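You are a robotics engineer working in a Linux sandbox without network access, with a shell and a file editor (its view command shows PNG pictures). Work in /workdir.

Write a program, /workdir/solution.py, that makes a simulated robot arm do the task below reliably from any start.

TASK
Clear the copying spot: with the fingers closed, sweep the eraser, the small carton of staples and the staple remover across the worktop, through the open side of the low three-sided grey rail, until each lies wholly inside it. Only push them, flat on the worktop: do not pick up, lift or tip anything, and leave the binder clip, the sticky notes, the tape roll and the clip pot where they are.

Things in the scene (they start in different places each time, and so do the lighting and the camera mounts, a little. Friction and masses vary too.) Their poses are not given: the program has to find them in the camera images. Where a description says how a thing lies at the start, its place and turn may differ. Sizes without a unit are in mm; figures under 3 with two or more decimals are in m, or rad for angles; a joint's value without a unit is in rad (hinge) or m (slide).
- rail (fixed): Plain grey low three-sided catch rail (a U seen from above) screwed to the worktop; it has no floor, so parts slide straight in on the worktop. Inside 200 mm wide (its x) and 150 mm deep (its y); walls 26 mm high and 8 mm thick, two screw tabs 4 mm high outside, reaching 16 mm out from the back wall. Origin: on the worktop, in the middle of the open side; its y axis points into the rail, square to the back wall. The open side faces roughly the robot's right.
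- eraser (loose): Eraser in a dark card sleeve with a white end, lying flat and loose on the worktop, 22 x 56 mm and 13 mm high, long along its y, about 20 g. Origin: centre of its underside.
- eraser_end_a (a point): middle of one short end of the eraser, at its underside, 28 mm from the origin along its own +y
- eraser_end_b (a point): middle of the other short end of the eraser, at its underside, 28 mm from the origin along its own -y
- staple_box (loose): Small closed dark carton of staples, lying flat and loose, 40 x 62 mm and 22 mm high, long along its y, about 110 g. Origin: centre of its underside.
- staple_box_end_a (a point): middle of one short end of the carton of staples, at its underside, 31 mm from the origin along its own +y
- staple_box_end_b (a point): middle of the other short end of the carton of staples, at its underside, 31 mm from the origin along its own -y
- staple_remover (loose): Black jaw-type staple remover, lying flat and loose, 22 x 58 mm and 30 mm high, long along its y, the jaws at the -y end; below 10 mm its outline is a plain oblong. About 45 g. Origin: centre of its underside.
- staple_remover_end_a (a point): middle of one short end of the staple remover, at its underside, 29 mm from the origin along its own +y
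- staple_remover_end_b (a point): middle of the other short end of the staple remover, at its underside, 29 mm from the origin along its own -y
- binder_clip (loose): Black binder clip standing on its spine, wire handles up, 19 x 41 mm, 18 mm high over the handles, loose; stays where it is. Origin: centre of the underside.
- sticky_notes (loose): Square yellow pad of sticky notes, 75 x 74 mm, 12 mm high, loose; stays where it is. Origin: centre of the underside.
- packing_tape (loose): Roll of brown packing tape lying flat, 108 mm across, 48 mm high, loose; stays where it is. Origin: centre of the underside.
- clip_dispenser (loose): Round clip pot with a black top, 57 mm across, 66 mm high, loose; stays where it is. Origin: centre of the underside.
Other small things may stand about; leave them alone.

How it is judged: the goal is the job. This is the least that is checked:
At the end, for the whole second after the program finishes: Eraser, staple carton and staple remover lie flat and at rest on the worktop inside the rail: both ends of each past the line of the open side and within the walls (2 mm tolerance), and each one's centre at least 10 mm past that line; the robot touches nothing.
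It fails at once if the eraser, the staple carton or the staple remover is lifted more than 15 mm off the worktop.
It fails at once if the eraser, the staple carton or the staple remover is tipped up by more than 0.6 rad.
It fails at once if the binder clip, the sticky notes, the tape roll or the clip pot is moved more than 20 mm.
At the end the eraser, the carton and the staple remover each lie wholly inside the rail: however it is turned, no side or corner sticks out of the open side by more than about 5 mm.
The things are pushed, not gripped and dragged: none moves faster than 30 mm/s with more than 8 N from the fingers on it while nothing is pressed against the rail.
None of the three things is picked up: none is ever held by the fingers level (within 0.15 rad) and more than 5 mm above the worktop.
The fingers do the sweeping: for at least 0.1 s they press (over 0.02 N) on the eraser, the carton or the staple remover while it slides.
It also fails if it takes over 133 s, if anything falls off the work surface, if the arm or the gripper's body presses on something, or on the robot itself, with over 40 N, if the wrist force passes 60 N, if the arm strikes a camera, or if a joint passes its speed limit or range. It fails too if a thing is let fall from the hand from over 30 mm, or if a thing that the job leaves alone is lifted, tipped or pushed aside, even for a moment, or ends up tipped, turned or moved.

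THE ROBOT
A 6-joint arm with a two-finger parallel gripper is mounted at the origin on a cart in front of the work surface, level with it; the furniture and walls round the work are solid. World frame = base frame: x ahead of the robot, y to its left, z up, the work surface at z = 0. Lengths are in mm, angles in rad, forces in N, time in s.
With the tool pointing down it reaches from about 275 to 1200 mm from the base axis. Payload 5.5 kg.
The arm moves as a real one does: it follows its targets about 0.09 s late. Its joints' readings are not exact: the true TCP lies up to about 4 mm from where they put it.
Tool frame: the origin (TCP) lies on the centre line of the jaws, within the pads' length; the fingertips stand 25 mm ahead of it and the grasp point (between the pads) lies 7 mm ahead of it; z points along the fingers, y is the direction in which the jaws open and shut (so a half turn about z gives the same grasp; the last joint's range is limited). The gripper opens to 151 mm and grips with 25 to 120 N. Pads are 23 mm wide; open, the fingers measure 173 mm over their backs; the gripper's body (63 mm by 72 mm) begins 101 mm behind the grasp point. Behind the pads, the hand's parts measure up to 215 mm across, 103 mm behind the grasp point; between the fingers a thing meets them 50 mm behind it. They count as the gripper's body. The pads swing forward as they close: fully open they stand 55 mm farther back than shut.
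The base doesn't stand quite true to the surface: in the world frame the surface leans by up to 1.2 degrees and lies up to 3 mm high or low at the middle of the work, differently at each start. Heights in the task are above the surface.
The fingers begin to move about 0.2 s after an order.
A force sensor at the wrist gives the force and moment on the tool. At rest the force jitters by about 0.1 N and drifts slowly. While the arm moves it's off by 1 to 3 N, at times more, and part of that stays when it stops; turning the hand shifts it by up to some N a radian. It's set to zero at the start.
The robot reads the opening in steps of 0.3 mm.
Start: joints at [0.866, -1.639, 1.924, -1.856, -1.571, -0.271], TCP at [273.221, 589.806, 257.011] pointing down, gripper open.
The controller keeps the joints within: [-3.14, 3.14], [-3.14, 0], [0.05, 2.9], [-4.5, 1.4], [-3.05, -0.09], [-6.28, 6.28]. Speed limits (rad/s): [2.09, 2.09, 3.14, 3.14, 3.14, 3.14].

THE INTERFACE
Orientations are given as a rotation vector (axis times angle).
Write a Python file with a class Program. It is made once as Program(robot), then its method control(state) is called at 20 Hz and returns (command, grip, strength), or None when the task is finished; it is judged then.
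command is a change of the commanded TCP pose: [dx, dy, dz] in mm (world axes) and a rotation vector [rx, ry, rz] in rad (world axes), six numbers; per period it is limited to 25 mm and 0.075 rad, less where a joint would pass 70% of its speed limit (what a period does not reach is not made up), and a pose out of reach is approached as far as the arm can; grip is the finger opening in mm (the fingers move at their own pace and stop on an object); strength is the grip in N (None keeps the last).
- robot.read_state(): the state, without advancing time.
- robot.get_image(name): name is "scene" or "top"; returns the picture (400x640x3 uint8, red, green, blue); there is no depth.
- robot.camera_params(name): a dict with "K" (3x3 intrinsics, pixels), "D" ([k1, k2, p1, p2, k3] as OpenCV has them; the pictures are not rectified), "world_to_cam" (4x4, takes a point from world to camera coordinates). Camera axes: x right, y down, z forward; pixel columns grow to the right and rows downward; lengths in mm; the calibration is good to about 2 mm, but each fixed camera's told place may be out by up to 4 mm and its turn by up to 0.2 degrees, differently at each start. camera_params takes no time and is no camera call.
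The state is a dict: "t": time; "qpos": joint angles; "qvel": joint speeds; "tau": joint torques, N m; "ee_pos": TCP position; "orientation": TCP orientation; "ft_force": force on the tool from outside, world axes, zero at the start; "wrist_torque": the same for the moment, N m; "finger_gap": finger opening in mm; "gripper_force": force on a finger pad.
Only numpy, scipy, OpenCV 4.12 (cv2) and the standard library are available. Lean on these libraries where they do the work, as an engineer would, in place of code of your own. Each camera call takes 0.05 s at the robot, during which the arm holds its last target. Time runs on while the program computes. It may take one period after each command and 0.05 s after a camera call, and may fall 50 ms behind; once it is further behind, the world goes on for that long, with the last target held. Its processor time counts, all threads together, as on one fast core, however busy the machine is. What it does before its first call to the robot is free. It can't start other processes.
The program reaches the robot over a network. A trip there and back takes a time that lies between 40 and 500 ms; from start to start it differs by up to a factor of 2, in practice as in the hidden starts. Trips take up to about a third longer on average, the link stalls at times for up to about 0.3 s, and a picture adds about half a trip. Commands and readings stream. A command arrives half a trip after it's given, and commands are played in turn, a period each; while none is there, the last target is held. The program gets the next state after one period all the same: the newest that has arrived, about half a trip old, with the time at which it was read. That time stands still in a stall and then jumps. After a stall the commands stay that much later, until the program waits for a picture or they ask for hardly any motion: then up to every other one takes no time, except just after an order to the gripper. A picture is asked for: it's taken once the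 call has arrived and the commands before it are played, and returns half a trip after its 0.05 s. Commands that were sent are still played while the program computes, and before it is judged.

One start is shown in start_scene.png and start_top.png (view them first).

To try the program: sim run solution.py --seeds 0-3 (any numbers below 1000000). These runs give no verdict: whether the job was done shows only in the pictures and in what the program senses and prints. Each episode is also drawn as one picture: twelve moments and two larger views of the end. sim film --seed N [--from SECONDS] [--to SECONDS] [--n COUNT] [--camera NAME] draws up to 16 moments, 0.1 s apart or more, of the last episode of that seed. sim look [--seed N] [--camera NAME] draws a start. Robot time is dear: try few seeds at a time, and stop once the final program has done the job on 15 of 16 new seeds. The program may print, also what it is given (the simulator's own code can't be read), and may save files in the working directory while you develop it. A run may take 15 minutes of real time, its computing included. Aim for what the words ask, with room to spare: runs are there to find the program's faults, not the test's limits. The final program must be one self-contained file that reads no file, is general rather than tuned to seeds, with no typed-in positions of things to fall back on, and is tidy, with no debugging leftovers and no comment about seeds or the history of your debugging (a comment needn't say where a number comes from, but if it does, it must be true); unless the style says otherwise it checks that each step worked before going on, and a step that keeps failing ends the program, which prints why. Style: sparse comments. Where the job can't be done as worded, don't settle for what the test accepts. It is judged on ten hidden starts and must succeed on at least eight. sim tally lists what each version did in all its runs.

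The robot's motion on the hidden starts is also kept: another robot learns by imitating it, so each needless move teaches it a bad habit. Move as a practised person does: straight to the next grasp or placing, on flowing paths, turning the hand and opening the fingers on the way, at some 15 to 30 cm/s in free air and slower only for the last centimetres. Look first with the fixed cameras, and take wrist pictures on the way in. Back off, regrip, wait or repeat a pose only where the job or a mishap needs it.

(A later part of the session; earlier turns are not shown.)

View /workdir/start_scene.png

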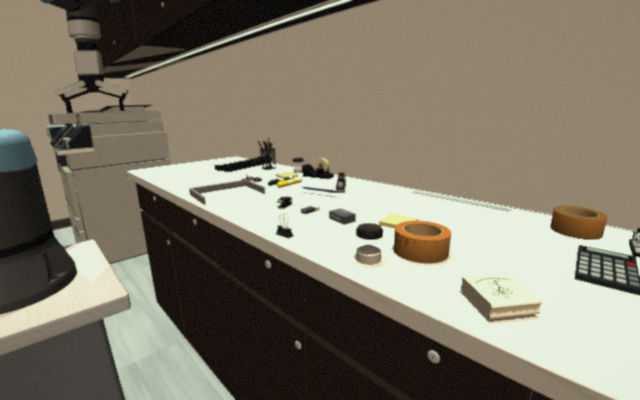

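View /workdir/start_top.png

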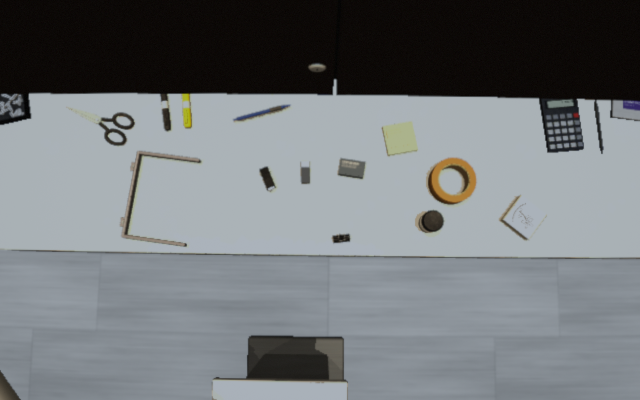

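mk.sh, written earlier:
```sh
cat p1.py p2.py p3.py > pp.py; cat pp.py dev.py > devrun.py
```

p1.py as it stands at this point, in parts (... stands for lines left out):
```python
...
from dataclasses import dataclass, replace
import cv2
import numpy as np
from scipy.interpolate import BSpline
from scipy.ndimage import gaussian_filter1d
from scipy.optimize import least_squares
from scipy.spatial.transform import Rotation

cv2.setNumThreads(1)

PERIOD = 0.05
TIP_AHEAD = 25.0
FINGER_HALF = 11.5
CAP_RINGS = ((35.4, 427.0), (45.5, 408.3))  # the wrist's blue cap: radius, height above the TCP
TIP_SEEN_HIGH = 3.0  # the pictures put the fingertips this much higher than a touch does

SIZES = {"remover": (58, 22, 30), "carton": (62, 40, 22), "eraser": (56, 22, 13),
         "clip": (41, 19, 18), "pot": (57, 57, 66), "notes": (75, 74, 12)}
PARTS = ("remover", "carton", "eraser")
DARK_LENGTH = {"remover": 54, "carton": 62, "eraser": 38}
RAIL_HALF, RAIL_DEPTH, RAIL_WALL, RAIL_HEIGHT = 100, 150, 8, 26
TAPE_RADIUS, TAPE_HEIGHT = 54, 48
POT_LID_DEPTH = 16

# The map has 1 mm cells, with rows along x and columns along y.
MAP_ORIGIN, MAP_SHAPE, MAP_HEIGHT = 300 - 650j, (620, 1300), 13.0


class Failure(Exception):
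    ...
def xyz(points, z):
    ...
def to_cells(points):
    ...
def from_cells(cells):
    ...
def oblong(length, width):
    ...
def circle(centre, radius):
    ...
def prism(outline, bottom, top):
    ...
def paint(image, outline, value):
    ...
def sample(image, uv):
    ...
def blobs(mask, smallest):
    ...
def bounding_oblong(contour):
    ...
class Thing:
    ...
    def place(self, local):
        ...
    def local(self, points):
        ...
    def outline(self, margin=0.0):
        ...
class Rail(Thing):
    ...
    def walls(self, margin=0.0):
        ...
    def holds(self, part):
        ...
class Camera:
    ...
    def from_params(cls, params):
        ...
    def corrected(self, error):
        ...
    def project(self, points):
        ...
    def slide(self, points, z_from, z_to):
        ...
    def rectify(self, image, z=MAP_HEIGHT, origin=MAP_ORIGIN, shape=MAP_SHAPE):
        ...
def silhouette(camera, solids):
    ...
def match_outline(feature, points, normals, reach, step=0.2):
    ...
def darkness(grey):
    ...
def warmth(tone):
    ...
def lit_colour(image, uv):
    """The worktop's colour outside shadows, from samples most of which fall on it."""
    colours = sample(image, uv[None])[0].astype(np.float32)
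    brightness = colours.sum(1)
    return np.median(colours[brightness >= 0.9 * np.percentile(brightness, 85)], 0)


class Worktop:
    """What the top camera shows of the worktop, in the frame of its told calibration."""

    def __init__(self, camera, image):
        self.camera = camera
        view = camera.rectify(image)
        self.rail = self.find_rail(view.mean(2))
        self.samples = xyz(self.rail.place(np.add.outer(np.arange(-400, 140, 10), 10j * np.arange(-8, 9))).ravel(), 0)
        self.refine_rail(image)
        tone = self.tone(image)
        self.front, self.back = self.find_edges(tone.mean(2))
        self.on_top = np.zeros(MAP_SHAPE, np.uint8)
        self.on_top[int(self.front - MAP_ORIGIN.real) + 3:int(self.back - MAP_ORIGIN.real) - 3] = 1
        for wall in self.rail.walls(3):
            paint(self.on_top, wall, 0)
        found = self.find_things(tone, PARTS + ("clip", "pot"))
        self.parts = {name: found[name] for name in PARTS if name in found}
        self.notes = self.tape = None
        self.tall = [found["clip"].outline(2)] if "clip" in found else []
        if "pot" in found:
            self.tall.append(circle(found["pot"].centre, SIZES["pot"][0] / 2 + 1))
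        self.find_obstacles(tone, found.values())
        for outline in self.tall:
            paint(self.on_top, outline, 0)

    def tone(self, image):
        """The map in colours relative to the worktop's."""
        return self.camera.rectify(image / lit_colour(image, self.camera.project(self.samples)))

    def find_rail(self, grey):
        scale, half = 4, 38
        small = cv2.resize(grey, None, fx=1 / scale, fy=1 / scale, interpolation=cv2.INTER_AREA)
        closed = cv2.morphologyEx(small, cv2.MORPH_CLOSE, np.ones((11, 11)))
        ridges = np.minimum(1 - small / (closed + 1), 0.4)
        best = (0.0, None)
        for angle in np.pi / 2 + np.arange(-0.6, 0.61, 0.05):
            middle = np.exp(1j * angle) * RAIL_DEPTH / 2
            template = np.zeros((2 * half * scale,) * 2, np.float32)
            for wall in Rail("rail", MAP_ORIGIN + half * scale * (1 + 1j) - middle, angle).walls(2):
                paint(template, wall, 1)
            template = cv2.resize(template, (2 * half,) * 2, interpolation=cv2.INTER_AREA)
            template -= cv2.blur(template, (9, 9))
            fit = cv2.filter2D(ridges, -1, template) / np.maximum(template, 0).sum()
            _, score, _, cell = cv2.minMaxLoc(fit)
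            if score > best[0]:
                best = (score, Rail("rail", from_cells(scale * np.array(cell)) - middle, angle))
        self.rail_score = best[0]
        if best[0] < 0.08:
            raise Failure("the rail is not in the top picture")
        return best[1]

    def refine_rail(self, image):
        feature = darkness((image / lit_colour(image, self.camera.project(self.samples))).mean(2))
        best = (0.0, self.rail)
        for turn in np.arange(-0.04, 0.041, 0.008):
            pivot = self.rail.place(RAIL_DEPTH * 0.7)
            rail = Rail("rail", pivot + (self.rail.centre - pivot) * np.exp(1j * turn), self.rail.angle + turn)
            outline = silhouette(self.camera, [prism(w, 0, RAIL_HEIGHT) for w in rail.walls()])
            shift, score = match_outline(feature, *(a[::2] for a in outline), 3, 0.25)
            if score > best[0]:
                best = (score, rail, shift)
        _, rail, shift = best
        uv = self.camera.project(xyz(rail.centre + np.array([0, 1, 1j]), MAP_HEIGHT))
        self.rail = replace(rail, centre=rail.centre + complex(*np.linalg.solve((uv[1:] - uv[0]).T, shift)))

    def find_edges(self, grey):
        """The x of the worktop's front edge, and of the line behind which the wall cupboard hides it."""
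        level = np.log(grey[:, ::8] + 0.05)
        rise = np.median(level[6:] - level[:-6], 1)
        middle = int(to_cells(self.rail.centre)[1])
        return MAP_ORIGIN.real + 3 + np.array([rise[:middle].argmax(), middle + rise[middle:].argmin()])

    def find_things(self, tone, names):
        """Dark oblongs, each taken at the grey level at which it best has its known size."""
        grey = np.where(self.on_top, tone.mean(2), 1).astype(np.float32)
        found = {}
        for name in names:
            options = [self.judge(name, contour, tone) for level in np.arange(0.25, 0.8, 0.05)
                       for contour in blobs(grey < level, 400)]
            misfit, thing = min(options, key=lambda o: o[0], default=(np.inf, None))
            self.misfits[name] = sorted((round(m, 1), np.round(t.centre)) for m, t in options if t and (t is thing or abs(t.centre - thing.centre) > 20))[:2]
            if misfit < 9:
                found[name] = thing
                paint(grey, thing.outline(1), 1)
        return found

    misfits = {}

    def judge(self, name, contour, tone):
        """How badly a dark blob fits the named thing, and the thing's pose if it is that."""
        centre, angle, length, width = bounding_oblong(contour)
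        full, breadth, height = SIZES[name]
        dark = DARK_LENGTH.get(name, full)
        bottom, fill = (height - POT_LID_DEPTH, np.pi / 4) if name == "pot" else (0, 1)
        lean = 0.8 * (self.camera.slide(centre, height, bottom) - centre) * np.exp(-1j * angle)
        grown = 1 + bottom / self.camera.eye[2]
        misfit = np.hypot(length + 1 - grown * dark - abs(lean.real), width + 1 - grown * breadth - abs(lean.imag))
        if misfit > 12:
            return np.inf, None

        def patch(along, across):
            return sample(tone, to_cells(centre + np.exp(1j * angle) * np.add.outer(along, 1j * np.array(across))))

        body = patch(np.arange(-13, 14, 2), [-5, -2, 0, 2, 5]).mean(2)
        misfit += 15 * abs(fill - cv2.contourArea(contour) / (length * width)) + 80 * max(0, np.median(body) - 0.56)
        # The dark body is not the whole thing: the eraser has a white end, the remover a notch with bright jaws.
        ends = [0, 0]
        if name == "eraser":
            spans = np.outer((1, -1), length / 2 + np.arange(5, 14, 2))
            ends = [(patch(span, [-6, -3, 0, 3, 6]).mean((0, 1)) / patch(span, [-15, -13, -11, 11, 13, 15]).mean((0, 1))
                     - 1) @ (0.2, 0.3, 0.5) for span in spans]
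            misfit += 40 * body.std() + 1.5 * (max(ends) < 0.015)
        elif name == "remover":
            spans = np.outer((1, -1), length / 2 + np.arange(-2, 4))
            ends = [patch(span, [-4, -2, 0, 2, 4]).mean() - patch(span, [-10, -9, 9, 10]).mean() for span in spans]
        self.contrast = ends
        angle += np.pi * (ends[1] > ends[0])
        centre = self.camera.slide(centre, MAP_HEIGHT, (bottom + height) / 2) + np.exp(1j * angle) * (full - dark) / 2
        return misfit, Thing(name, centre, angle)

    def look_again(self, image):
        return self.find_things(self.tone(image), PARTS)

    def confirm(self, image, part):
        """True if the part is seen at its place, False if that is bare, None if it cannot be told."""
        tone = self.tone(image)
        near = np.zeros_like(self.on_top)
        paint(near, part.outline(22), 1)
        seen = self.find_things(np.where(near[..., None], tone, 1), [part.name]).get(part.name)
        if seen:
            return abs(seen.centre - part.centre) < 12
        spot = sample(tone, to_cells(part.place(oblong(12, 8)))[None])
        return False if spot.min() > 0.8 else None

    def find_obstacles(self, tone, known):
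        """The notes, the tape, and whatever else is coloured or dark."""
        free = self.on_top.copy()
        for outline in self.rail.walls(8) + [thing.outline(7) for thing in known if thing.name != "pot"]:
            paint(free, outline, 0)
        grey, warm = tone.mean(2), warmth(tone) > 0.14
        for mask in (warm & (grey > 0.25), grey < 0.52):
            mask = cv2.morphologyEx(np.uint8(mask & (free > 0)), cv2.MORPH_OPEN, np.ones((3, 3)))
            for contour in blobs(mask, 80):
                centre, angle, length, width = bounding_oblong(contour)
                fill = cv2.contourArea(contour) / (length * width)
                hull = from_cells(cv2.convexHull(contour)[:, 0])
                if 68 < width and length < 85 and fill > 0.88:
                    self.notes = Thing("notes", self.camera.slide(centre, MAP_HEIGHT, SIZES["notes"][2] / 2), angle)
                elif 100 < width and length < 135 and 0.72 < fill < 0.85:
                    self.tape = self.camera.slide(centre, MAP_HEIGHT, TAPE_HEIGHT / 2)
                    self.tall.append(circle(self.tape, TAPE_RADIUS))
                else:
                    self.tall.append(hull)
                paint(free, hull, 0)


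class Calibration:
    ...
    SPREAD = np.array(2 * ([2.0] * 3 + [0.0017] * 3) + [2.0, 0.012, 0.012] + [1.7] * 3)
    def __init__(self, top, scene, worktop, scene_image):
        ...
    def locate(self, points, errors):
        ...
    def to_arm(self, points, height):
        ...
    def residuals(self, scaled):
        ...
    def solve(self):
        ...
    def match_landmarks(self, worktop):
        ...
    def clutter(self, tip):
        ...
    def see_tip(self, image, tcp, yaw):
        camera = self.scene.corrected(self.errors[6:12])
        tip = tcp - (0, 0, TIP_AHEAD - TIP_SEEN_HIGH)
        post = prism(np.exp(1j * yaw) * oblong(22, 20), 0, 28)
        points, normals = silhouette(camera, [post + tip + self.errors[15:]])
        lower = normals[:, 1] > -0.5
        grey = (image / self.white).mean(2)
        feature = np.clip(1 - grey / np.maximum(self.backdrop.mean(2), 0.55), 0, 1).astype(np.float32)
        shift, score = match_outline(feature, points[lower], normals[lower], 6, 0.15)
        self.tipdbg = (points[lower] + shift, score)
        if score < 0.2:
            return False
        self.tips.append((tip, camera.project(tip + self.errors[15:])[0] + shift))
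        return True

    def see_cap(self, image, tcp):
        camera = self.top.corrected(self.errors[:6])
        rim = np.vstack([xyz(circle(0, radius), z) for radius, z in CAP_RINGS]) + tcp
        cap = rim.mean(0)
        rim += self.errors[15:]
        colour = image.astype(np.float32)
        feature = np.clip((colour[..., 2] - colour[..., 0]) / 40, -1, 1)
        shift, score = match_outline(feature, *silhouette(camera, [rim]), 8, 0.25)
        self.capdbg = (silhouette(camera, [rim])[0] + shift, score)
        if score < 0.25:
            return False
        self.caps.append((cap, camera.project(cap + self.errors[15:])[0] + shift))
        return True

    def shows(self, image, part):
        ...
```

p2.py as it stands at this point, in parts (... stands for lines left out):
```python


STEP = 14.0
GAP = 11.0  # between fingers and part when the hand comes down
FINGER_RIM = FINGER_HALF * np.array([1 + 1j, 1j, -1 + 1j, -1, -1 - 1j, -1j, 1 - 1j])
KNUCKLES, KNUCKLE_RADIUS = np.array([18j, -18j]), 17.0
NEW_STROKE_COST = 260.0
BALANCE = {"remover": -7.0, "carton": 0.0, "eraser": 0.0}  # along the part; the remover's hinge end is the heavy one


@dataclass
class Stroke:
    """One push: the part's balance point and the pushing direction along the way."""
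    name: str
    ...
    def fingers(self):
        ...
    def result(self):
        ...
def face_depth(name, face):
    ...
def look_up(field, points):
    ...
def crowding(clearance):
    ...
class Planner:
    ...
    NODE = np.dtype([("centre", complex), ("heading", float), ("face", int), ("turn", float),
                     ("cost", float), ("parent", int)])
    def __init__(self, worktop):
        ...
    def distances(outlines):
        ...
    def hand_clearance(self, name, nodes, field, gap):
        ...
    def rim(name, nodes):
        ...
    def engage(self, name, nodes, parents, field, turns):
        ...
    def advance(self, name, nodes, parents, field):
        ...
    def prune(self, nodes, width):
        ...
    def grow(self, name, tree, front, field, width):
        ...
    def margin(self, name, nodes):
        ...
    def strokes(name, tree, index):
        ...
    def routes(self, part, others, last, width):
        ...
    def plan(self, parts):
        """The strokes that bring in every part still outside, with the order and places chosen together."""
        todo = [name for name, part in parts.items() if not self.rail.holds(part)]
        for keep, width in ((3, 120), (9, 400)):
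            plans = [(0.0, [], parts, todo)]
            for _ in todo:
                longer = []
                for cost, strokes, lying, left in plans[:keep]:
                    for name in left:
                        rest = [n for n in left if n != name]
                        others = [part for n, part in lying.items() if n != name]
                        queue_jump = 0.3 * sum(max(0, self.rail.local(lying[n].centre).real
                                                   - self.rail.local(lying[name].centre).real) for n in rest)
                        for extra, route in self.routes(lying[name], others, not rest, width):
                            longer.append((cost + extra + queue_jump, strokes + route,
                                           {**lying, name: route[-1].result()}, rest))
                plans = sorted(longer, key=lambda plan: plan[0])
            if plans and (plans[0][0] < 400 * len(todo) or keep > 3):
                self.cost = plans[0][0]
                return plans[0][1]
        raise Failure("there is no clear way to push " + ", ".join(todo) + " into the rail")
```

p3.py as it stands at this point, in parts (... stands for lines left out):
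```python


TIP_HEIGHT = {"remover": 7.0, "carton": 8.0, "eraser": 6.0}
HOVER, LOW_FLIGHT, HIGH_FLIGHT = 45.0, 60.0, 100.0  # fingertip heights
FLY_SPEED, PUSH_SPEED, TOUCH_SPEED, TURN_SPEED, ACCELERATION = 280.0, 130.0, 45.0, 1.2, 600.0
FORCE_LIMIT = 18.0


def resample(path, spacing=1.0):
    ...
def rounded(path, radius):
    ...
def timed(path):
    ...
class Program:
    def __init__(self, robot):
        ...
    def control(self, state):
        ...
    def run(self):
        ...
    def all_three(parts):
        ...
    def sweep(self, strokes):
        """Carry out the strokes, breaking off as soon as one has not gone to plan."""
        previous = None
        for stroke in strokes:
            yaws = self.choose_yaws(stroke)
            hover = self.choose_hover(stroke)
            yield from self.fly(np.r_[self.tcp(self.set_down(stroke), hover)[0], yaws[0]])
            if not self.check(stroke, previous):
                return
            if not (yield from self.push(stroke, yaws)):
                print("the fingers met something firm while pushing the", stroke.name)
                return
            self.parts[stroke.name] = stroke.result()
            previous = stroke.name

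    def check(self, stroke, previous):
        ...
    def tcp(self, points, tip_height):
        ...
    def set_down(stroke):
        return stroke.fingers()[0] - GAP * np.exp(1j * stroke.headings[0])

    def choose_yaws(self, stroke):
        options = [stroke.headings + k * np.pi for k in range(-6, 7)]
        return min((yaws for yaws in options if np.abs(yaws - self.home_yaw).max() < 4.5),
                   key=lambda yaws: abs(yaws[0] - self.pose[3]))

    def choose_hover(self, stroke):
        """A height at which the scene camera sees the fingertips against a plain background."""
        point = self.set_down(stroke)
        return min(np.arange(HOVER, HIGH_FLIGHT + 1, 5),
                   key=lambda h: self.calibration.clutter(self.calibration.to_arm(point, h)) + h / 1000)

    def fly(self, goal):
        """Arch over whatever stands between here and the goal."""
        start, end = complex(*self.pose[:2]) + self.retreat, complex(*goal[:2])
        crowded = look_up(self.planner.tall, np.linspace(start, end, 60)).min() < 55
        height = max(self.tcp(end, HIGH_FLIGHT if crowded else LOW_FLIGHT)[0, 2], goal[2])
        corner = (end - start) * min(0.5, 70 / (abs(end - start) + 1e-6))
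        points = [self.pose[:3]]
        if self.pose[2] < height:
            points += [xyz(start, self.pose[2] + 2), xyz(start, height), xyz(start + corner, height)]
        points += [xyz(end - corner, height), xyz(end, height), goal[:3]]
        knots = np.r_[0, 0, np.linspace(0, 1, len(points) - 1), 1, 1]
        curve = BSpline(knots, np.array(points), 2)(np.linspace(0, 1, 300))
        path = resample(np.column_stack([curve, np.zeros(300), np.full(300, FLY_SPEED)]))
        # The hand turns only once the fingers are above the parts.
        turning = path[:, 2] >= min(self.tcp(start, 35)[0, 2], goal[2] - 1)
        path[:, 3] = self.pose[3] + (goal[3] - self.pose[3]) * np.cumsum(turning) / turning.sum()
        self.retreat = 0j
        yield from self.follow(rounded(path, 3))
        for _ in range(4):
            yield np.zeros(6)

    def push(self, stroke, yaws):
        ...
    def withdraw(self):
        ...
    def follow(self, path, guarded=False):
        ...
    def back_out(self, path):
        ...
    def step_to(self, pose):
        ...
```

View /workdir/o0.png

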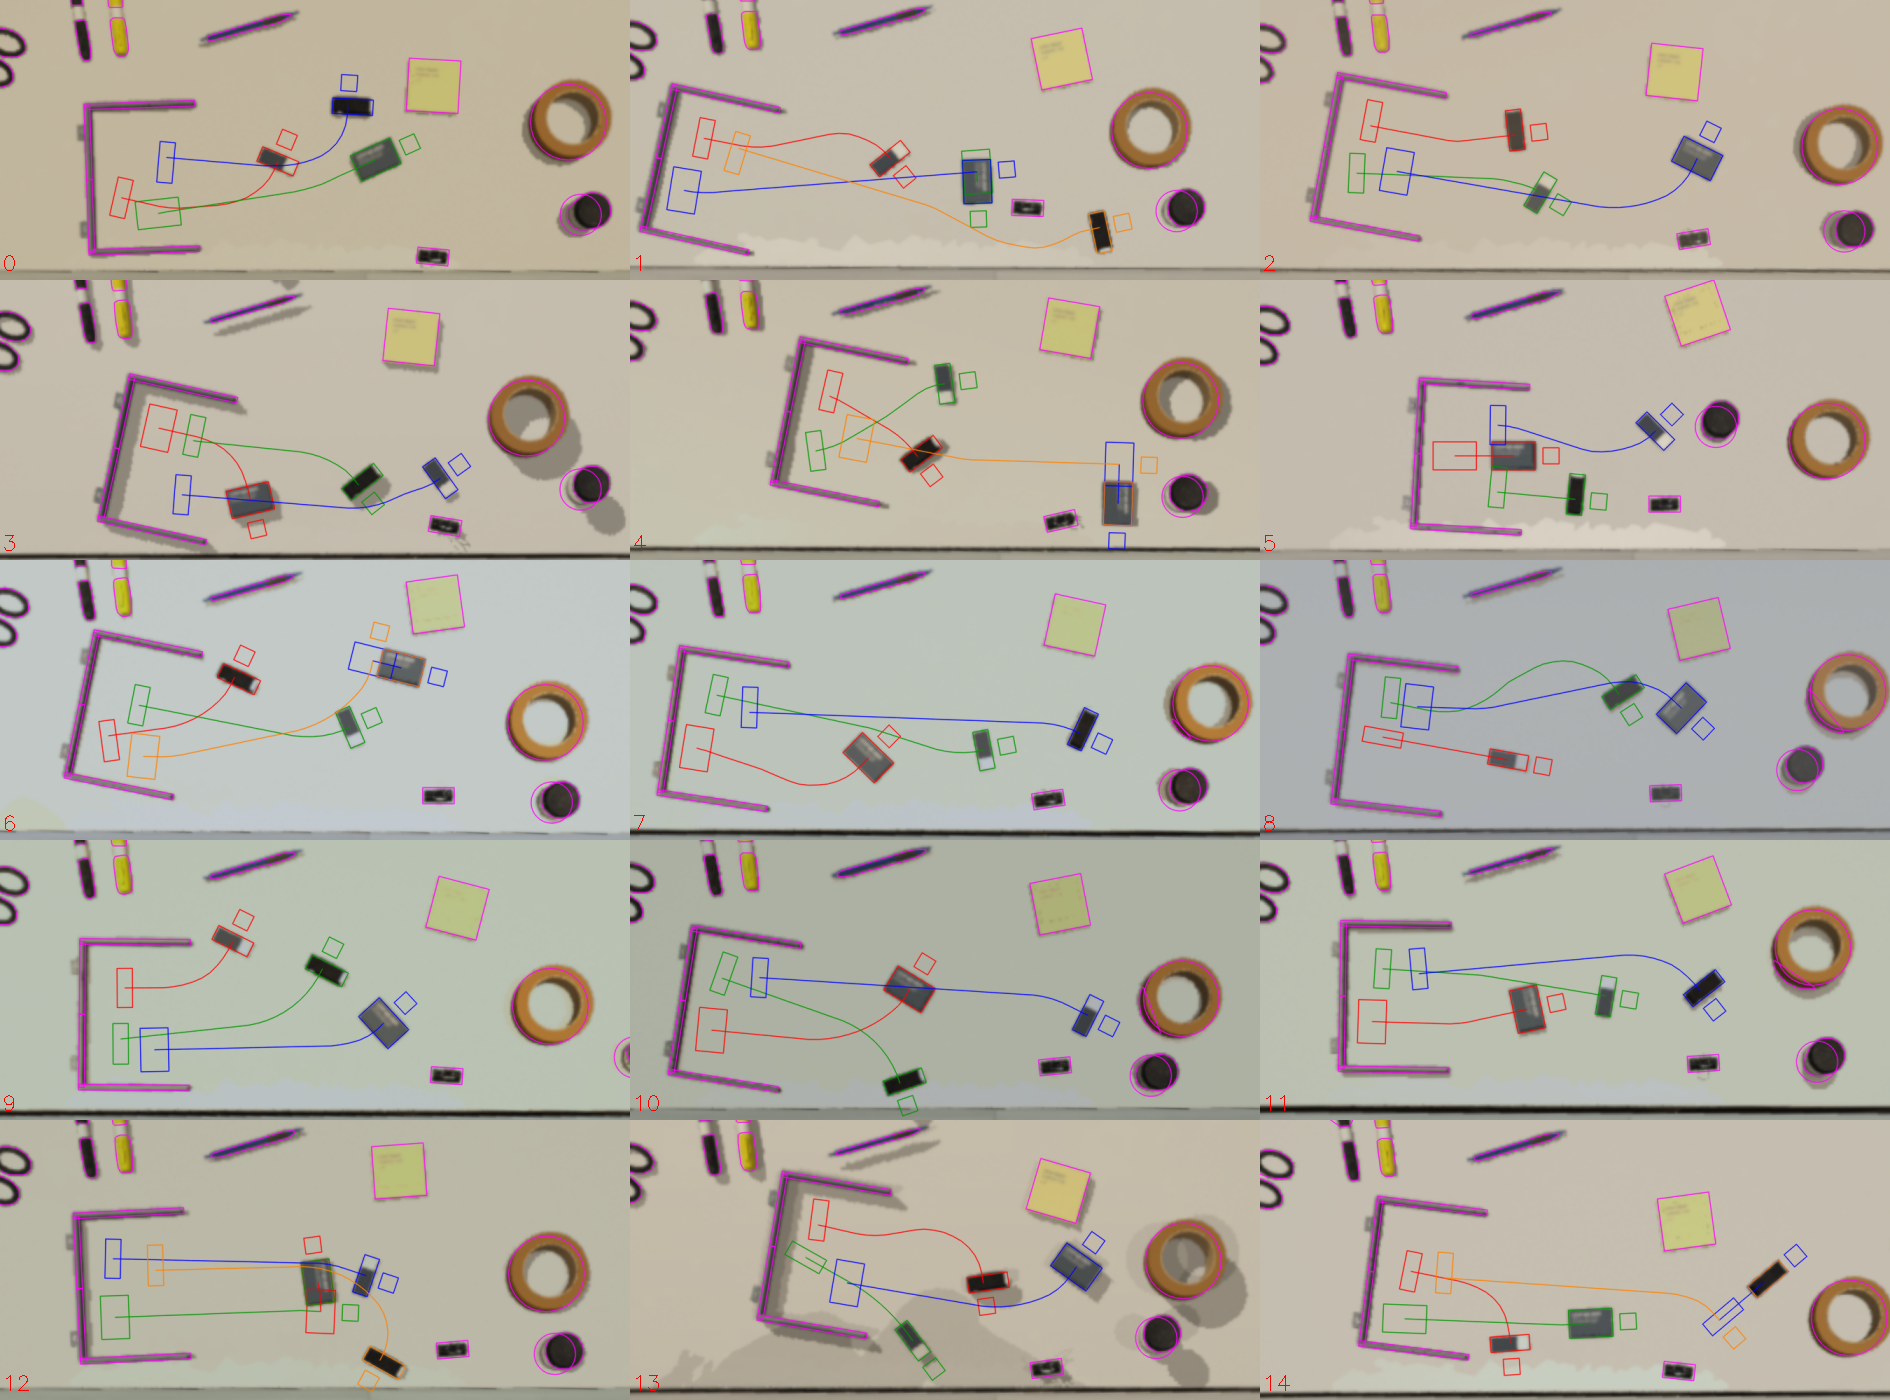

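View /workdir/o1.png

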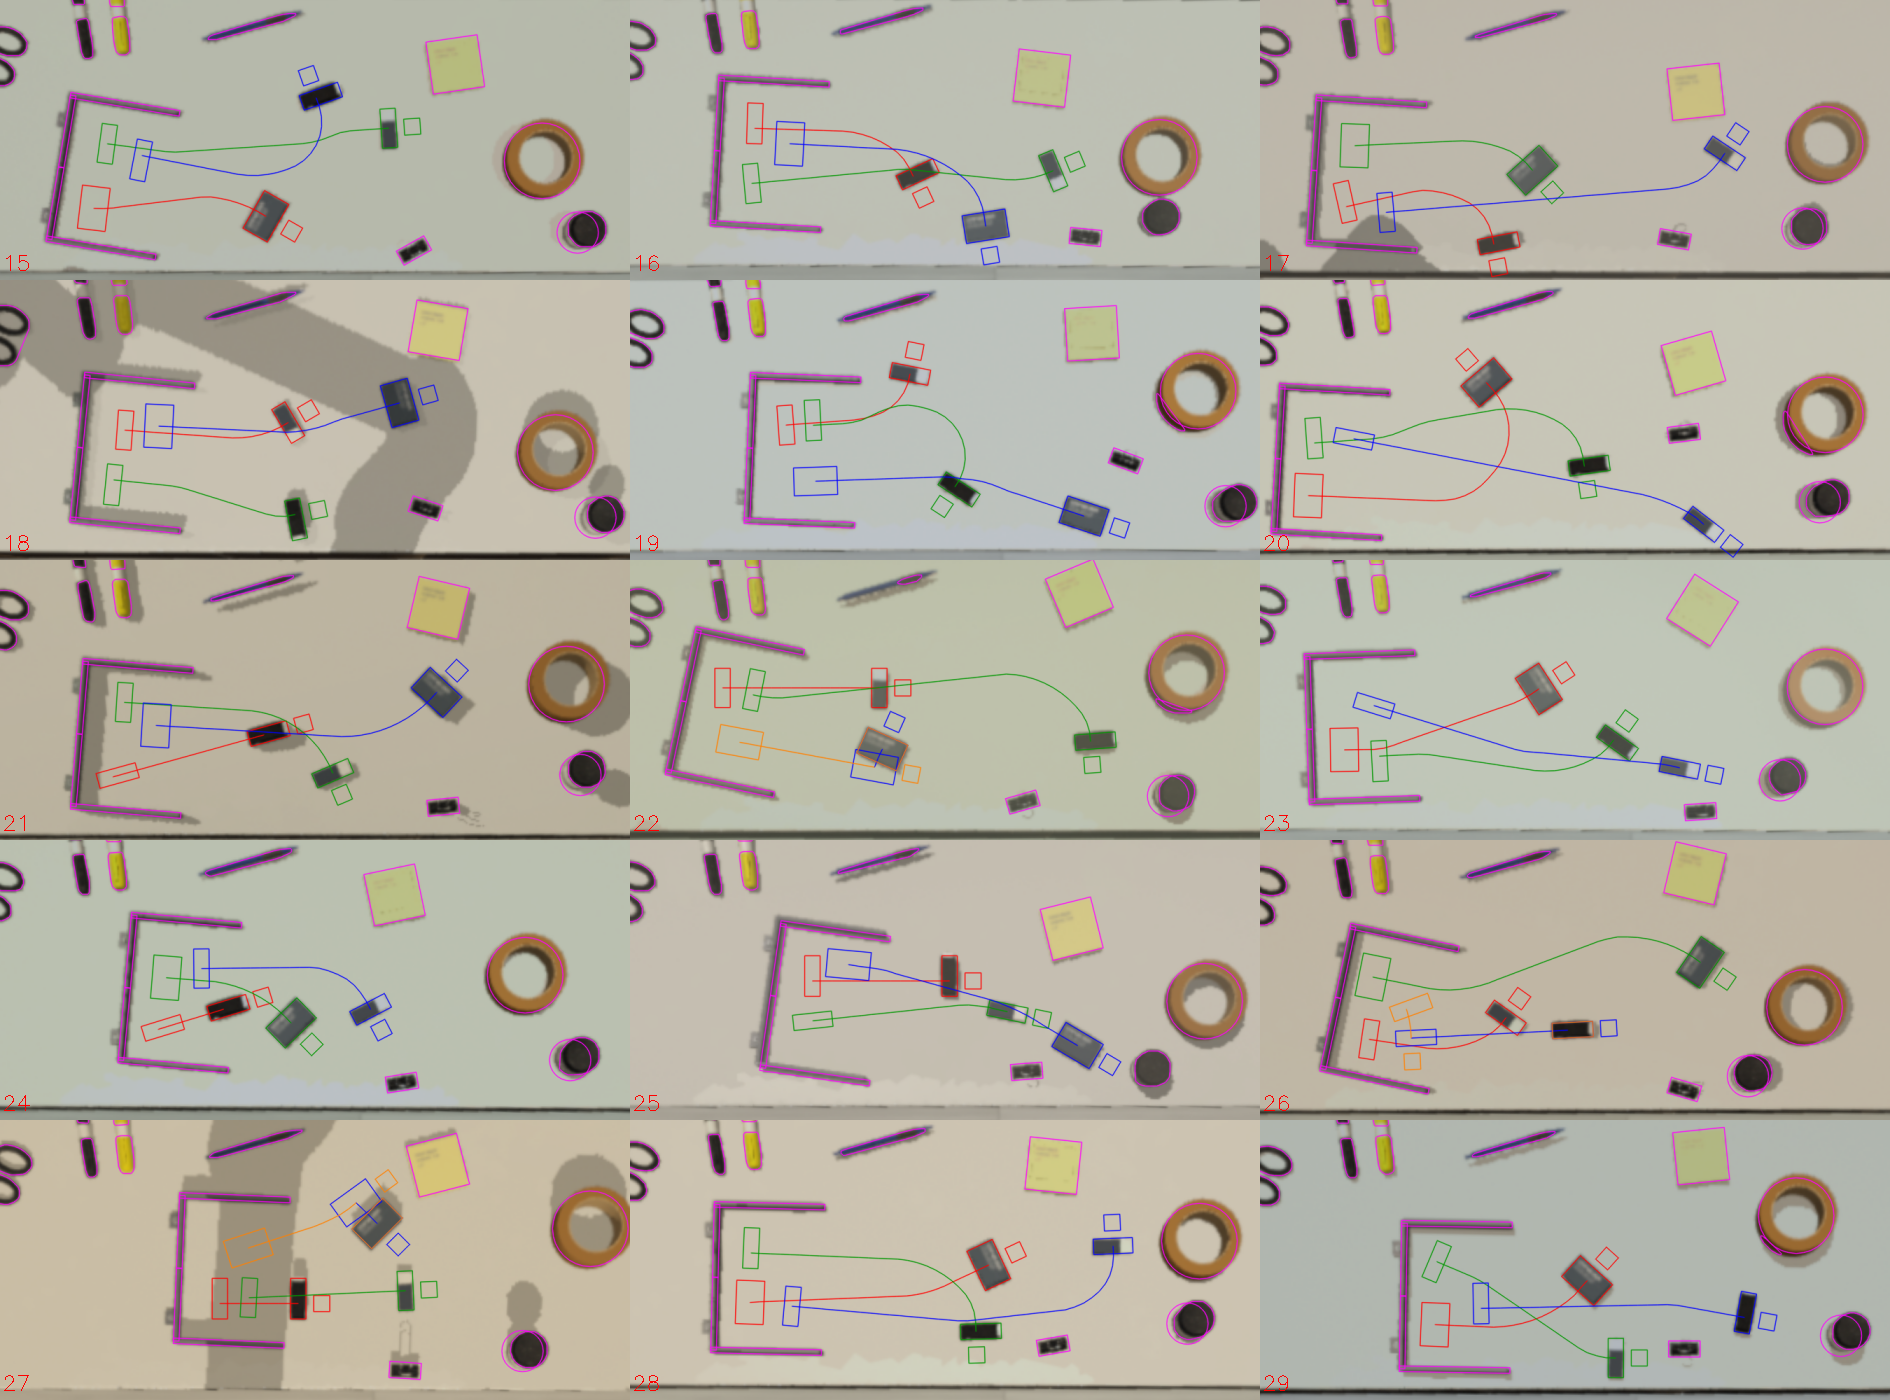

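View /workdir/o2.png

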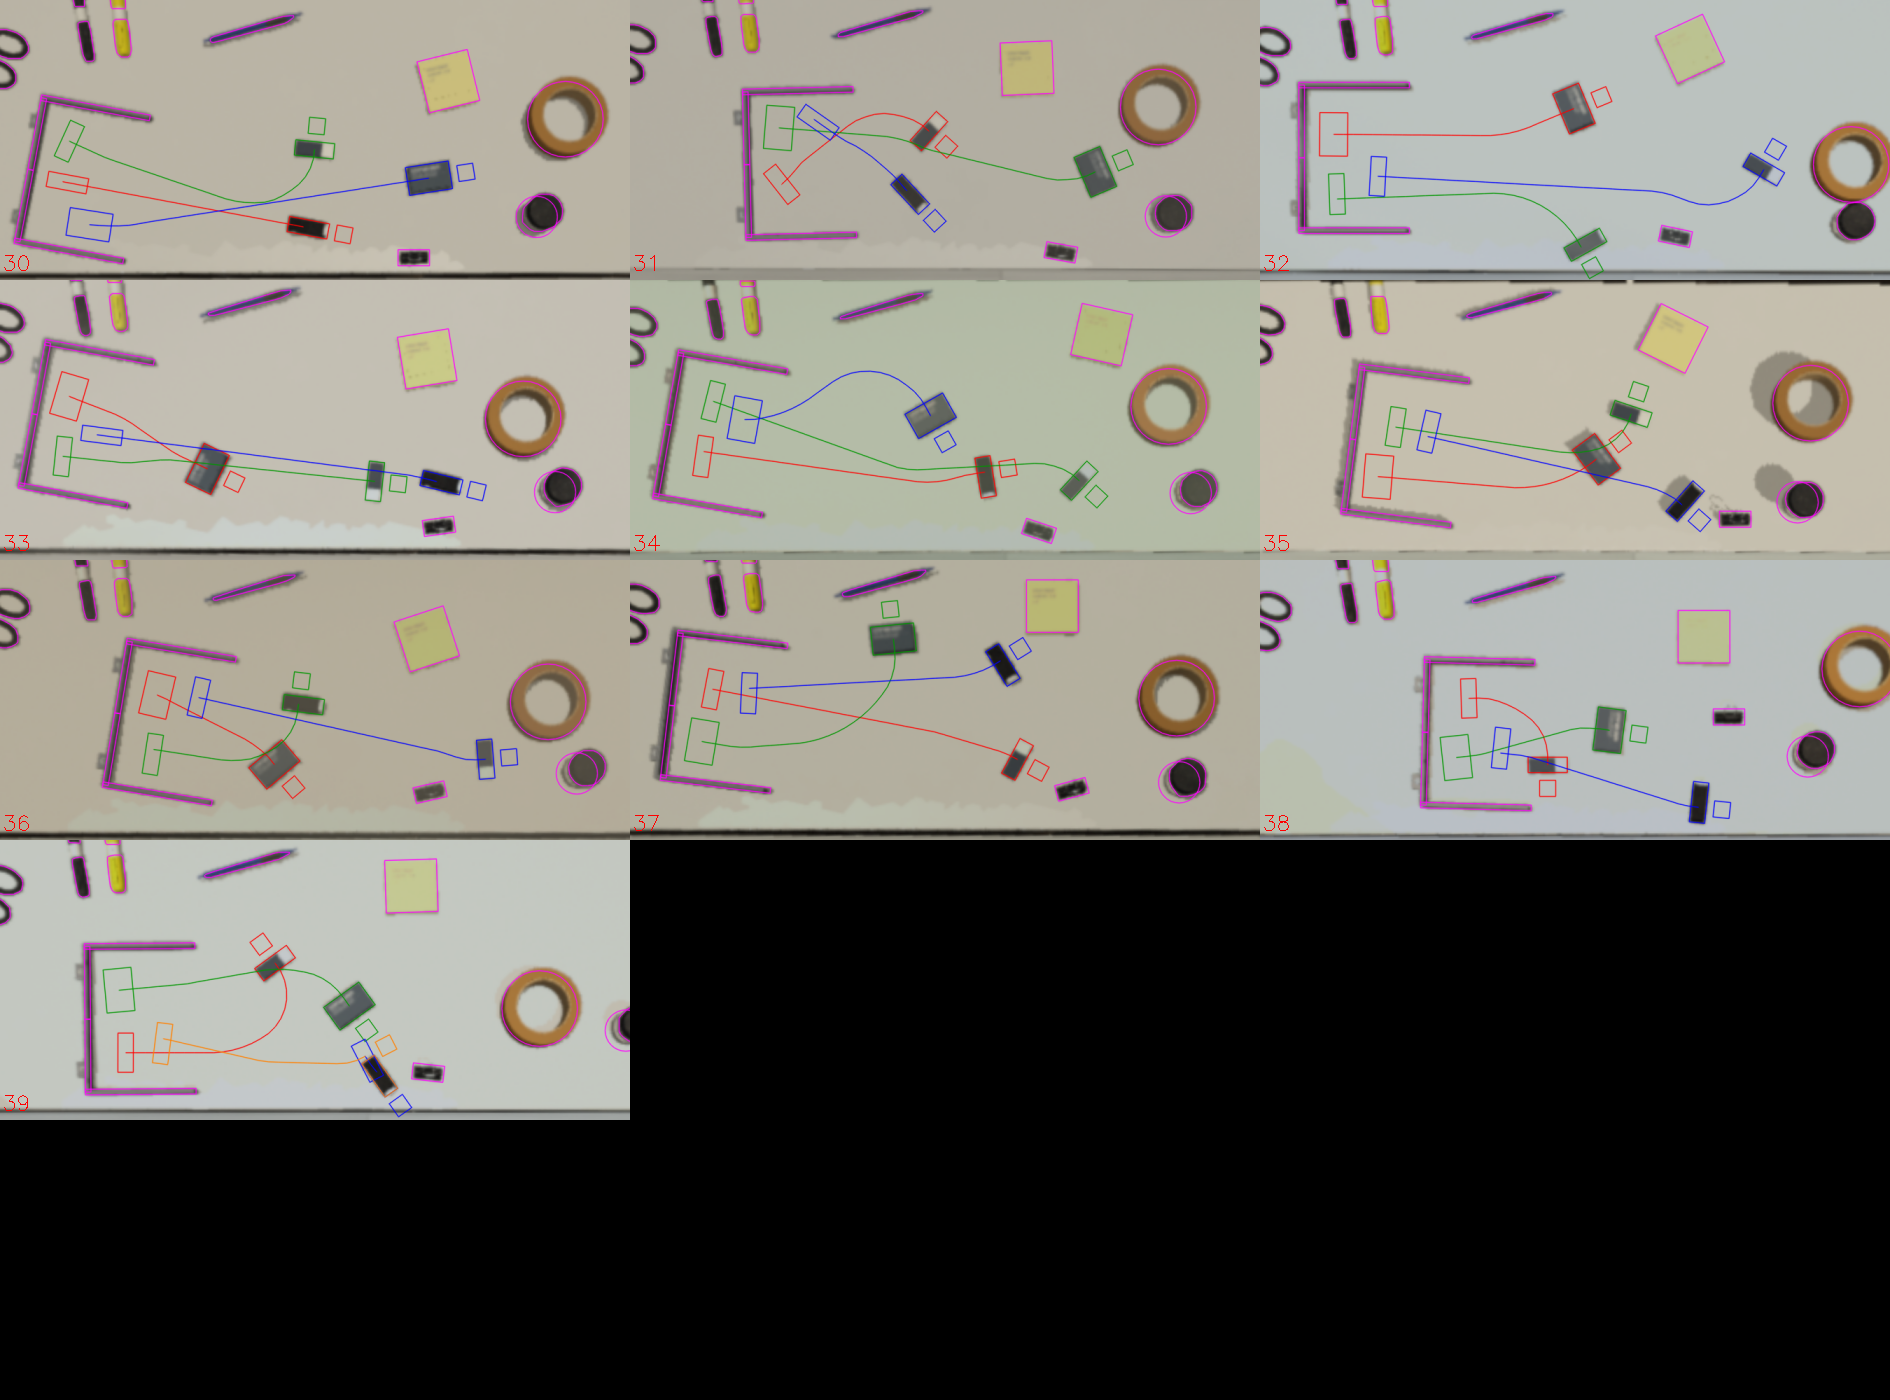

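```bash
cd /workdir; python3 - <<'E'
def rep(s,a,b):
    assert a in s,a
    return s.replace(a,b)
s=open('p1.py').read()
s=rep(s,"POT_LID_DEPTH = 16","POT_LID_WIDTH, POT_LID_DEPTH = 53, 16")
s=rep(s,"""        bottom, fill = (height - POT_LID_DEPTH, np.pi / 4) if name == "pot" else (0, 1)
""","""        bottom, fill = 0, 1
        if name == "pot":  # only its round lid shows
            full = dark = breadth = POT_LID_WIDTH
            bottom, fill = height - POT_LID_DEPTH, np.pi / 4
""")
s=rep(s,"""        grey, warm = tone.mean(2), warmth(tone) > 0.14
        for mask in (warm & (grey > 0.25), grey < 0.52):""","""        for mask in ((warmth(tone) > 0.14) & (tone[..., 0] > 0.25), tone.mean(2) < 0.52):""")
s=rep(s,"                    self.tall.append(hull)\n","                    self.tall += [hull, self.camera.slide(hull, MAP_HEIGHT, 55)] if width > 40 else [hull]\n")
open('p1.py','w').write(s)
s=open('p2.py').read()
s=rep(s,"NEW_STROKE_COST = 260.0","NEW_STROKE_COST = 380.0")
s=rep(s,"400 * len(todo)","450 * len(todo)")
open('p2.py','w').write(s)
E
cat > exp2.py <<'E'

_Base=Program
class Program(_Base):
    def run(s):
        orig=Planner.plan
        def plan(p,parts):
            st=orig(p,parts);r=st[-1];assert r.name=='remover'
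            k=np.argmin(abs(r.centres.imag+50));st[-1]=Stroke(r.name,r.face,r.centres[:k],r.headings[:k]);return st
        Planner.plan=plan
        s.tr=False
        for c in super().run():
            if s.tr:break
            yield c
    def withdraw(s):
        yield from super().withdraw()
        look=lambda:s.worktop.look_again(s.robot.get_image('top'))['remover']
        p=look();mid=p.centre;print(p,s.parts['remover'])
        for off,h in [(-11,5.5),(-1,5.5),(-14,5.5),(1,5.5),(3,5.5),(-17,5.5),(-12.5,5.5),(0,5.5)]:
            face=min((1,3),key=lambda f:abs(p.centre+56*np.exp(1j*(p.angle+f*np.pi/2))-mid-10j));hd=p.angle+face*np.pi/2
            st=Stroke('remover',face,p.place(off)+np.exp(1j*hd)*np.arange(0,57,14),np.full(5,hd))
            TIP_HEIGHT['remover']=h
            yaws=s.choose_yaws(st)
            yield from s.fly(np.r_[s.tcp(s.set_down(st),45)[0],yaws[0]])
            yield from s.push(st,yaws)
            yield from super().withdraw()
            q=look()
            print('off',off,'face',face,'jaws lead deg %.1f'%(np.degrees(np.angle(np.exp(1j*(q.angle-p.angle))))*(1 if face==1 else -1)),np.round(p.local(q.centre),1),np.round(q.centre));p=q
        s.tr=True;yield np.zeros(6)
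E
sh mk.sh; cat pp.py exp2.py > e2run.py; sim run e2run.py --seeds 5
```

```text
seed 5: ran (66.31 s, 0.82 s of it while the program computed)
  peaks (forces smoothed over 0.04 s; joint_speed as a share of its limit): {'wrist_N': 4.33, 'joint_speed': 0.45}
  printed:
    Thing(name='remover', centre=np.complex128(609.0171383988546-57.22751129066197j), angle=np.float64(6.260461702976114)) Thing(name='remover', centre=np.complex128(607.6064297508098-59.211040199725005j), angle=np.float64(6.246558081310658))
    off -11 face 1 jaws lead deg 1.3 (-0.2+58.1j) (610+1j)
    off -1 face 3 jaws lead deg -0.0 (0.5-54.4j) (611-54j)
    off -14 face 1 jaws lead deg -5.7 (1+57.2j) (612+4j)
    off 1 face 3 jaws lead deg 7.5 (-1-55.5j) (605-52j)
    off 3 face 1 jaws lead deg 1.0 (-0.1+57.5j) (618+4j)
    off -17 face 3 jaws lead deg -21.2 (3.6-50.6j) (611-46j)
    off -12.5 face 3 jaws lead deg -0.9 (0.2-54.3j) (620-99j)
    off 0 face 1 jaws lead deg -0.4 (-0.1+58.3j) (609-42j)
    done: all three parts lie inside the rail
seed 5 drawn, picture: /workdir/pics/film_52_5.png
1 run
```

```bash
cd /workdir; sed -i 's/"remover": -7.0/"remover": -6.0/' p2.py; python3 - <<'E'
s=open('exp2.py').read()
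s=s.replace("[(-11,5.5),(-1,5.5),(-14,5.5),(1,5.5),(3,5.5),(-17,5.5),(-12.5,5.5),(0,5.5)]","[(-14,5.5),(-14,5.5),(2,5.5),(2,5.5),(-16,5.5),(4,5.5),(6,5.5),(-18,5.5)]")
s=s.replace("    def withdraw(s):","    def choose_yaws(s,st): return super().choose_yaws(Stroke(st.name,st.face,st.centres,st.headings+np.pi/2))\n    def withdraw(s):")
s=s.replace("p=look();mid","print({n:(np.round(s.parts[n].local(q.centre),1),round(q.angle-s.parts[n].angle,2)) for n,q in s.worktop.look_again(s.robot.get_image('top')).items()});p=look();mid")
open('exp2.py','w').write(s)
E
sh mk.sh; cat pp.py exp2.py > e2run.py; sim run e2run.py --seeds 5
```

```text
seed 5: ran (66.58 s, 0.96 s of it while the program computed)
  peaks (forces smoothed over 0.04 s; joint_speed as a share of its limit): {'wrist_N': 2.73, 'joint_speed': 0.45}
  printed:
    {'remover': (np.complex128(0.8+0.9j), np.float64(-0.01)), 'carton': (np.complex128(0.1-2.3j), np.float64(3.14)), 'eraser': (np.complex128(1+3.2j), np.float64(-0.01))}
    Thing(name='remover', centre=np.complex128(608.3924817890314-58.68732229528783j), angle=np.float64(6.235601996299987)) Thing(name='remover', centre=np.complex128(607.5132835647216-59.59730668806107j), angle=np.float64(6.246558081310658))
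    off -14 face 1 jaws lead deg -0.1 (0.3+56.7j) (611-2j)
    off -14 face 3 jaws lead deg -2.9 (0.4-53.1j) (609-55j)
    off 2 face 1 jaws lead deg 0.0 (-0.5+56.4j) (609+1j)
    off 2 face 3 jaws lead deg 9.5 (-1.8-54.7j) (607-53j)
    off -16 face 1 jaws lead deg -18.8 (3.4+53.7j) (619-1j)
    off 4 face 3 jaws lead deg 33.4 (-7.7-55.8j) (586-46j)
    off 6 face 1 jaws lead deg 16.7 (-3.3+56.4j) (634-17j)
    off -18 face 3 jaws lead deg -13.0 (2-51.7j) (599-55j)
    done: all three parts lie inside the rail
seed 5 drawn, picture: /workdir/pics/film_53_5.png
1 run
```

```bash
cd /workdir; python3 - <<'E'
import re
def rep(s,a,b):
    assert a in s,a
    return s.replace(a,b)
def between(s,a,b,new):
    i=s.index(a);j=s.index(b,i);return s[:i]+new+s[j:]
s=open('p1.py').read()+open('p2.py').read()+open('p3.py').read()
s=rep(s,"    misfits = {}\n\n","")
s=re.sub(r".*self\.(misfits|contrast|dbg|tipdbg|capdbg|rail_score|cost)\b.*\n","",s)
s=rep(s,"TIP_SEEN_HIGH = 3.0","TIP_SEEN_HIGH = 2.6")
s=rep(s,'"remover": 7.0, "carton": 8.0','"remover": 6.5, "carton": 8.0')
s=between(s,"    def confirm(","    def find_obstacles",'''    def confirm(self, image, part, tcp):
        """Whether the part lies at its place, or None if the picture cannot tell."""
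        tone = self.tone(image)
        near = np.zeros_like(self.on_top)
        paint(near, part.outline(22), 1)
        seen = self.find_things(np.where(near[..., None], tone, 1), [part.name]).get(part.name)
        if seen and abs(seen.centre - part.centre) < 12:
            return True
        wrist = self.camera.slide(complex(*tcp[:2]), tcp[2] + CAP_RINGS[0][1], 0)
        clear_of_arm = part.centre.imag > wrist.imag + 120
        bare = sample(tone, to_cells(part.place(oblong(12, 8)))[None]).min() > 0.8
        return False if clear_of_arm and (seen or bare) else None

''')
s=between(s,"        lower = normals[:, 1] > -0.5","    def see_cap",'''        lower, bottom = normals[:, 1] > -0.5, normals[:, 1] > 0.5
        grey = (image / self.white).mean(2)
        feature = np.clip(1 - grey / np.maximum(self.backdrop.mean(2), 0.55), 0, 1).astype(np.float32)
        shift, score = match_outline(feature, points[lower], normals[lower], 6, 0.15)
        bottom_score = match_outline(feature, points[bottom] + shift, normals[bottom], 0)[1]
        if min(score, bottom_score) > 0.22:
            self.tips.append((tip, camera.project(tip + self.errors[15:])[0] + shift))

''')
s=rep(s,'''        if score < 0.25:
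            return False
        self.caps.append((cap, camera.project(cap + self.errors[15:])[0] + shift))
        return True
''','''        if score > 0.3:
            self.caps.append((cap, camera.project(cap + self.errors[15:])[0] + shift))
''')
s=between(s,"            hover = self.choose_hover","    def tcp(",'''            for hover in self.choose_hovers(stroke):
                yield from self.fly(np.r_[self.tcp(self.set_down(stroke), hover)[0], yaws[0]])
                worked = self.look(stroke, previous)
                yield from self.arrive()
                if self.calibration.tips:
                    break
            else:
                raise Failure("the scene camera cannot see the fingertips, so their height is not known")
            if not worked:
                print("the", previous, "is not where the push should have left it")
                return
            if not (yield from self.push(stroke, yaws)):
                print("the fingers met something firm while pushing the", stroke.name)
                return
            self.parts[stroke.name] = stroke.result()
            previous = stroke.name

    def look(self, stroke, previous):
        """From above the next stroke: refine the calibration and tell whether the last push worked."""
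        tcp, yaw = self.pose[:3], self.pose[3]
        worked = None if previous else True
        if previous != stroke.name:
            image = self.robot.get_image("top")
            self.calibration.see_cap(image, tcp)
            if previous:
                worked = self.worktop.confirm(image, self.parts[previous], tcp)
        if worked is None or not self.calibration.tips:
            image = self.robot.get_image("scene")
            self.calibration.see_tip(image, tcp, yaw)
            worked = worked or self.calibration.shows(image, self.parts[previous])
        self.calibration.solve()
        return worked

    def arrive(self):
        self.state = self.robot.read_state()
        for _ in range(60):
            if np.linalg.norm(self.state["ee_pos"] - self.pose[:3]) < 5 and self.state["finger_gap"] < 2:
                return
            yield np.zeros(6)
        raise Failure("the hand did not reach its place with the fingers closed")

''')
s=between(s,"    def choose_hover(","    def fly(",'''    def choose_hovers(self, stroke):
        """Heights to try; until the fingertips have been seen, those with a plain background come first."""
        if self.calibration.tips:
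            return [HOVER]
        point = self.set_down(stroke)
        heights = sorted(np.arange(HOVER, HIGH_FLIGHT + 1, 5),
                         key=lambda h: self.calibration.clutter(self.calibration.to_arm(point, h)) + h / 1000)
        return [heights[0], next(h for h in heights if abs(h - heights[0]) >= 20), HIGH_FLIGHT + 25]

''')
s=rep(s,"        if self.pose[2] < height:\n","        if self.pose[2] < height - 5:\n")
open('solution.py','w').write(s)
E
echo 'cp solution.py pp.py; cat pp.py dev.py > devrun.py' > mk.sh; sh mk.sh; awk 'length>120{print FNR": "length}' solution.py; sim run devrun.py --seeds 0,3,6,7
```

```text
412: 122
seed 0: ran (54.38 s, 1.26 s of it while the program computed)
  peaks (forces smoothed over 0.04 s; joint_speed as a share of its limit): {'wrist_N': 19.47, 'joint_speed': 0.44}
  printed:
    id 82001
    t=6.5 push eraser 1 len 294 tips 1 caps 1 at [576.7  28.2  71.4   0.7] corr [-1.7 -0.7  5.9]
    t=13.1 push carton 0 len 28 tips 1 caps 2 at [515.1 -78.8  74.7   0. ] corr [-1.1 -0.5  4.7]
    t=16.8 push carton 1 len 434 tips 2 caps 2 at [ 586.1 -119.3   74.1   -1.5] corr [-1.3 -0.4  4.6]
    t=25.0 push remover 3 len 560 tips 2 caps 3 at [ 509.3 -284.9   72.7   -1.4] corr [-0.7 -0.3  2.6]
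        remover err along 1.7 across -0.1 deg -0.7 margin 30
        carton err along 0.8 across -0.4 deg -0.2 margin 87
        eraser err along 1.1 across -0.7 deg -0.1 margin 85
    finished at 32.2
    touch (564+199j) true-est -0.2
    touch (510-259j) true-est 0.2
    done: all three parts lie inside the rail
seed 3: ran (39.82 s, 0.77 s of it while the program computed)
  peaks (forces smoothed over 0.04 s; joint_speed as a share of its limit): {'wrist_N': 8.67, 'joint_speed': 0.42}
  printed:
    id 82912
    t=5.7 push carton 0 len 98 tips 1 caps 1 at [577.7   7.3 124.3   1.6] corr [1.5 2.2 0. ]
    t=9.7 push remover 1 len 126 tips 1 caps 2 at [515.6 -62.2  69.1   1.5] corr [ 2.   2.4 -1. ]
    t=14.2 push eraser 3 len 252 tips 1 caps 3 at [ 638.9 -166.6   70.5    2.4] corr [1.7 2.5 0.5]
        remover err along -0.7 across 0.1 deg 0.1 margin 25
        carton err along 0.1 across 0.5 deg 0.0 margin 69
        eraser err along 1.3 across -0.3 deg 0.8 margin 30
    finished at 18.9
    touch (571+10j) true-est -0.3
    touch (637-144j) true-est -0.5
    done: all three parts lie inside the rail
seed 6: ran (46.37 s, 1.27 s of it while the program computed)
  peaks (forces smoothed over 0.04 s; joint_speed as a share of its limit): {'wrist_N': 15.76, 'joint_speed': 0.43}
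  printed:
    id 114795
    t=6.4 push eraser 2 len 196 tips 1 caps 1 at [535.7  18.5  71.7   1.4] corr [1.7 0.8 4.4]
    t=11.6 push remover 2 len 28 tips 1 caps 2 at [ 669.7 -141.5   73.5    2.1] corr [0.8 1.2 3.5]
    t=15.3 push remover 1 len 364 tips 1 caps 2 at [602.6 -99.2  73.9   3.7] corr [1.  1.1 3.9]
    t=22.3 push carton 3 len 406 tips 1 caps 3 at [ 589.5 -212.    73.8    4. ] corr [1.  1.5 3.8]
        remover err along 1.1 across 1.2 deg -0.2 margin 84
        carton err along -0.1 across -0.9 deg 0.6 margin 32
        eraser err along -2.1 across -0.6 deg 0.8 margin 69
    finished at 28.3
    touch (566+119j) true-est 1.7
    touch (589-188j) true-est 1.0
    done: all three parts lie inside the rail
seed 7: ran (45.64 s, 1.23 s of it while the program computed)
  peaks (forces smoothed over 0.04 s; joint_speed as a share of its limit): {'wrist_N': 13.56, 'joint_speed': 0.49}
  printed:
    id 104887
    t=5.9 push remover 1 len 322 tips 1 caps 1 at [4.505e+02 2.370e+01 7.970e+01 3.000e-01] corr [ 2.7 -0.1  4.2]
    t=11.8 push carton 1 len 322 tips 1 caps 2 at [654.8  -1.9  74.8   2.6] corr [ 1.3 -0.4  4.8]
    t=18.8 push eraser 1 len 490 tips 1 caps 3 at [ 566.  -265.    70.1    1.1] corr [ 2.4 -0.  -0. ]
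        remover err along 2.7 across 2.4 deg -0.2 margin 87
        carton err along -1.6 across 1.7 deg 0.8 margin 86
        eraser err along 0.5 across 1.1 deg 0.1 margin 38
    finished at 25.3
    touch (571+162j) true-est 0.4
    touch (564-240j) true-est 0.4
    done: all three parts lie inside the rail
seed 0 drawn, picture: /workdir/pics/film_57_0.png
seed 3 drawn, picture: /workdir/pics/film_57_3.png
seed 6 drawn, picture: /workdir/pics/film_57_6.png
seed 7 drawn, picture: /workdir/pics/film_57_7.png
4 run
```

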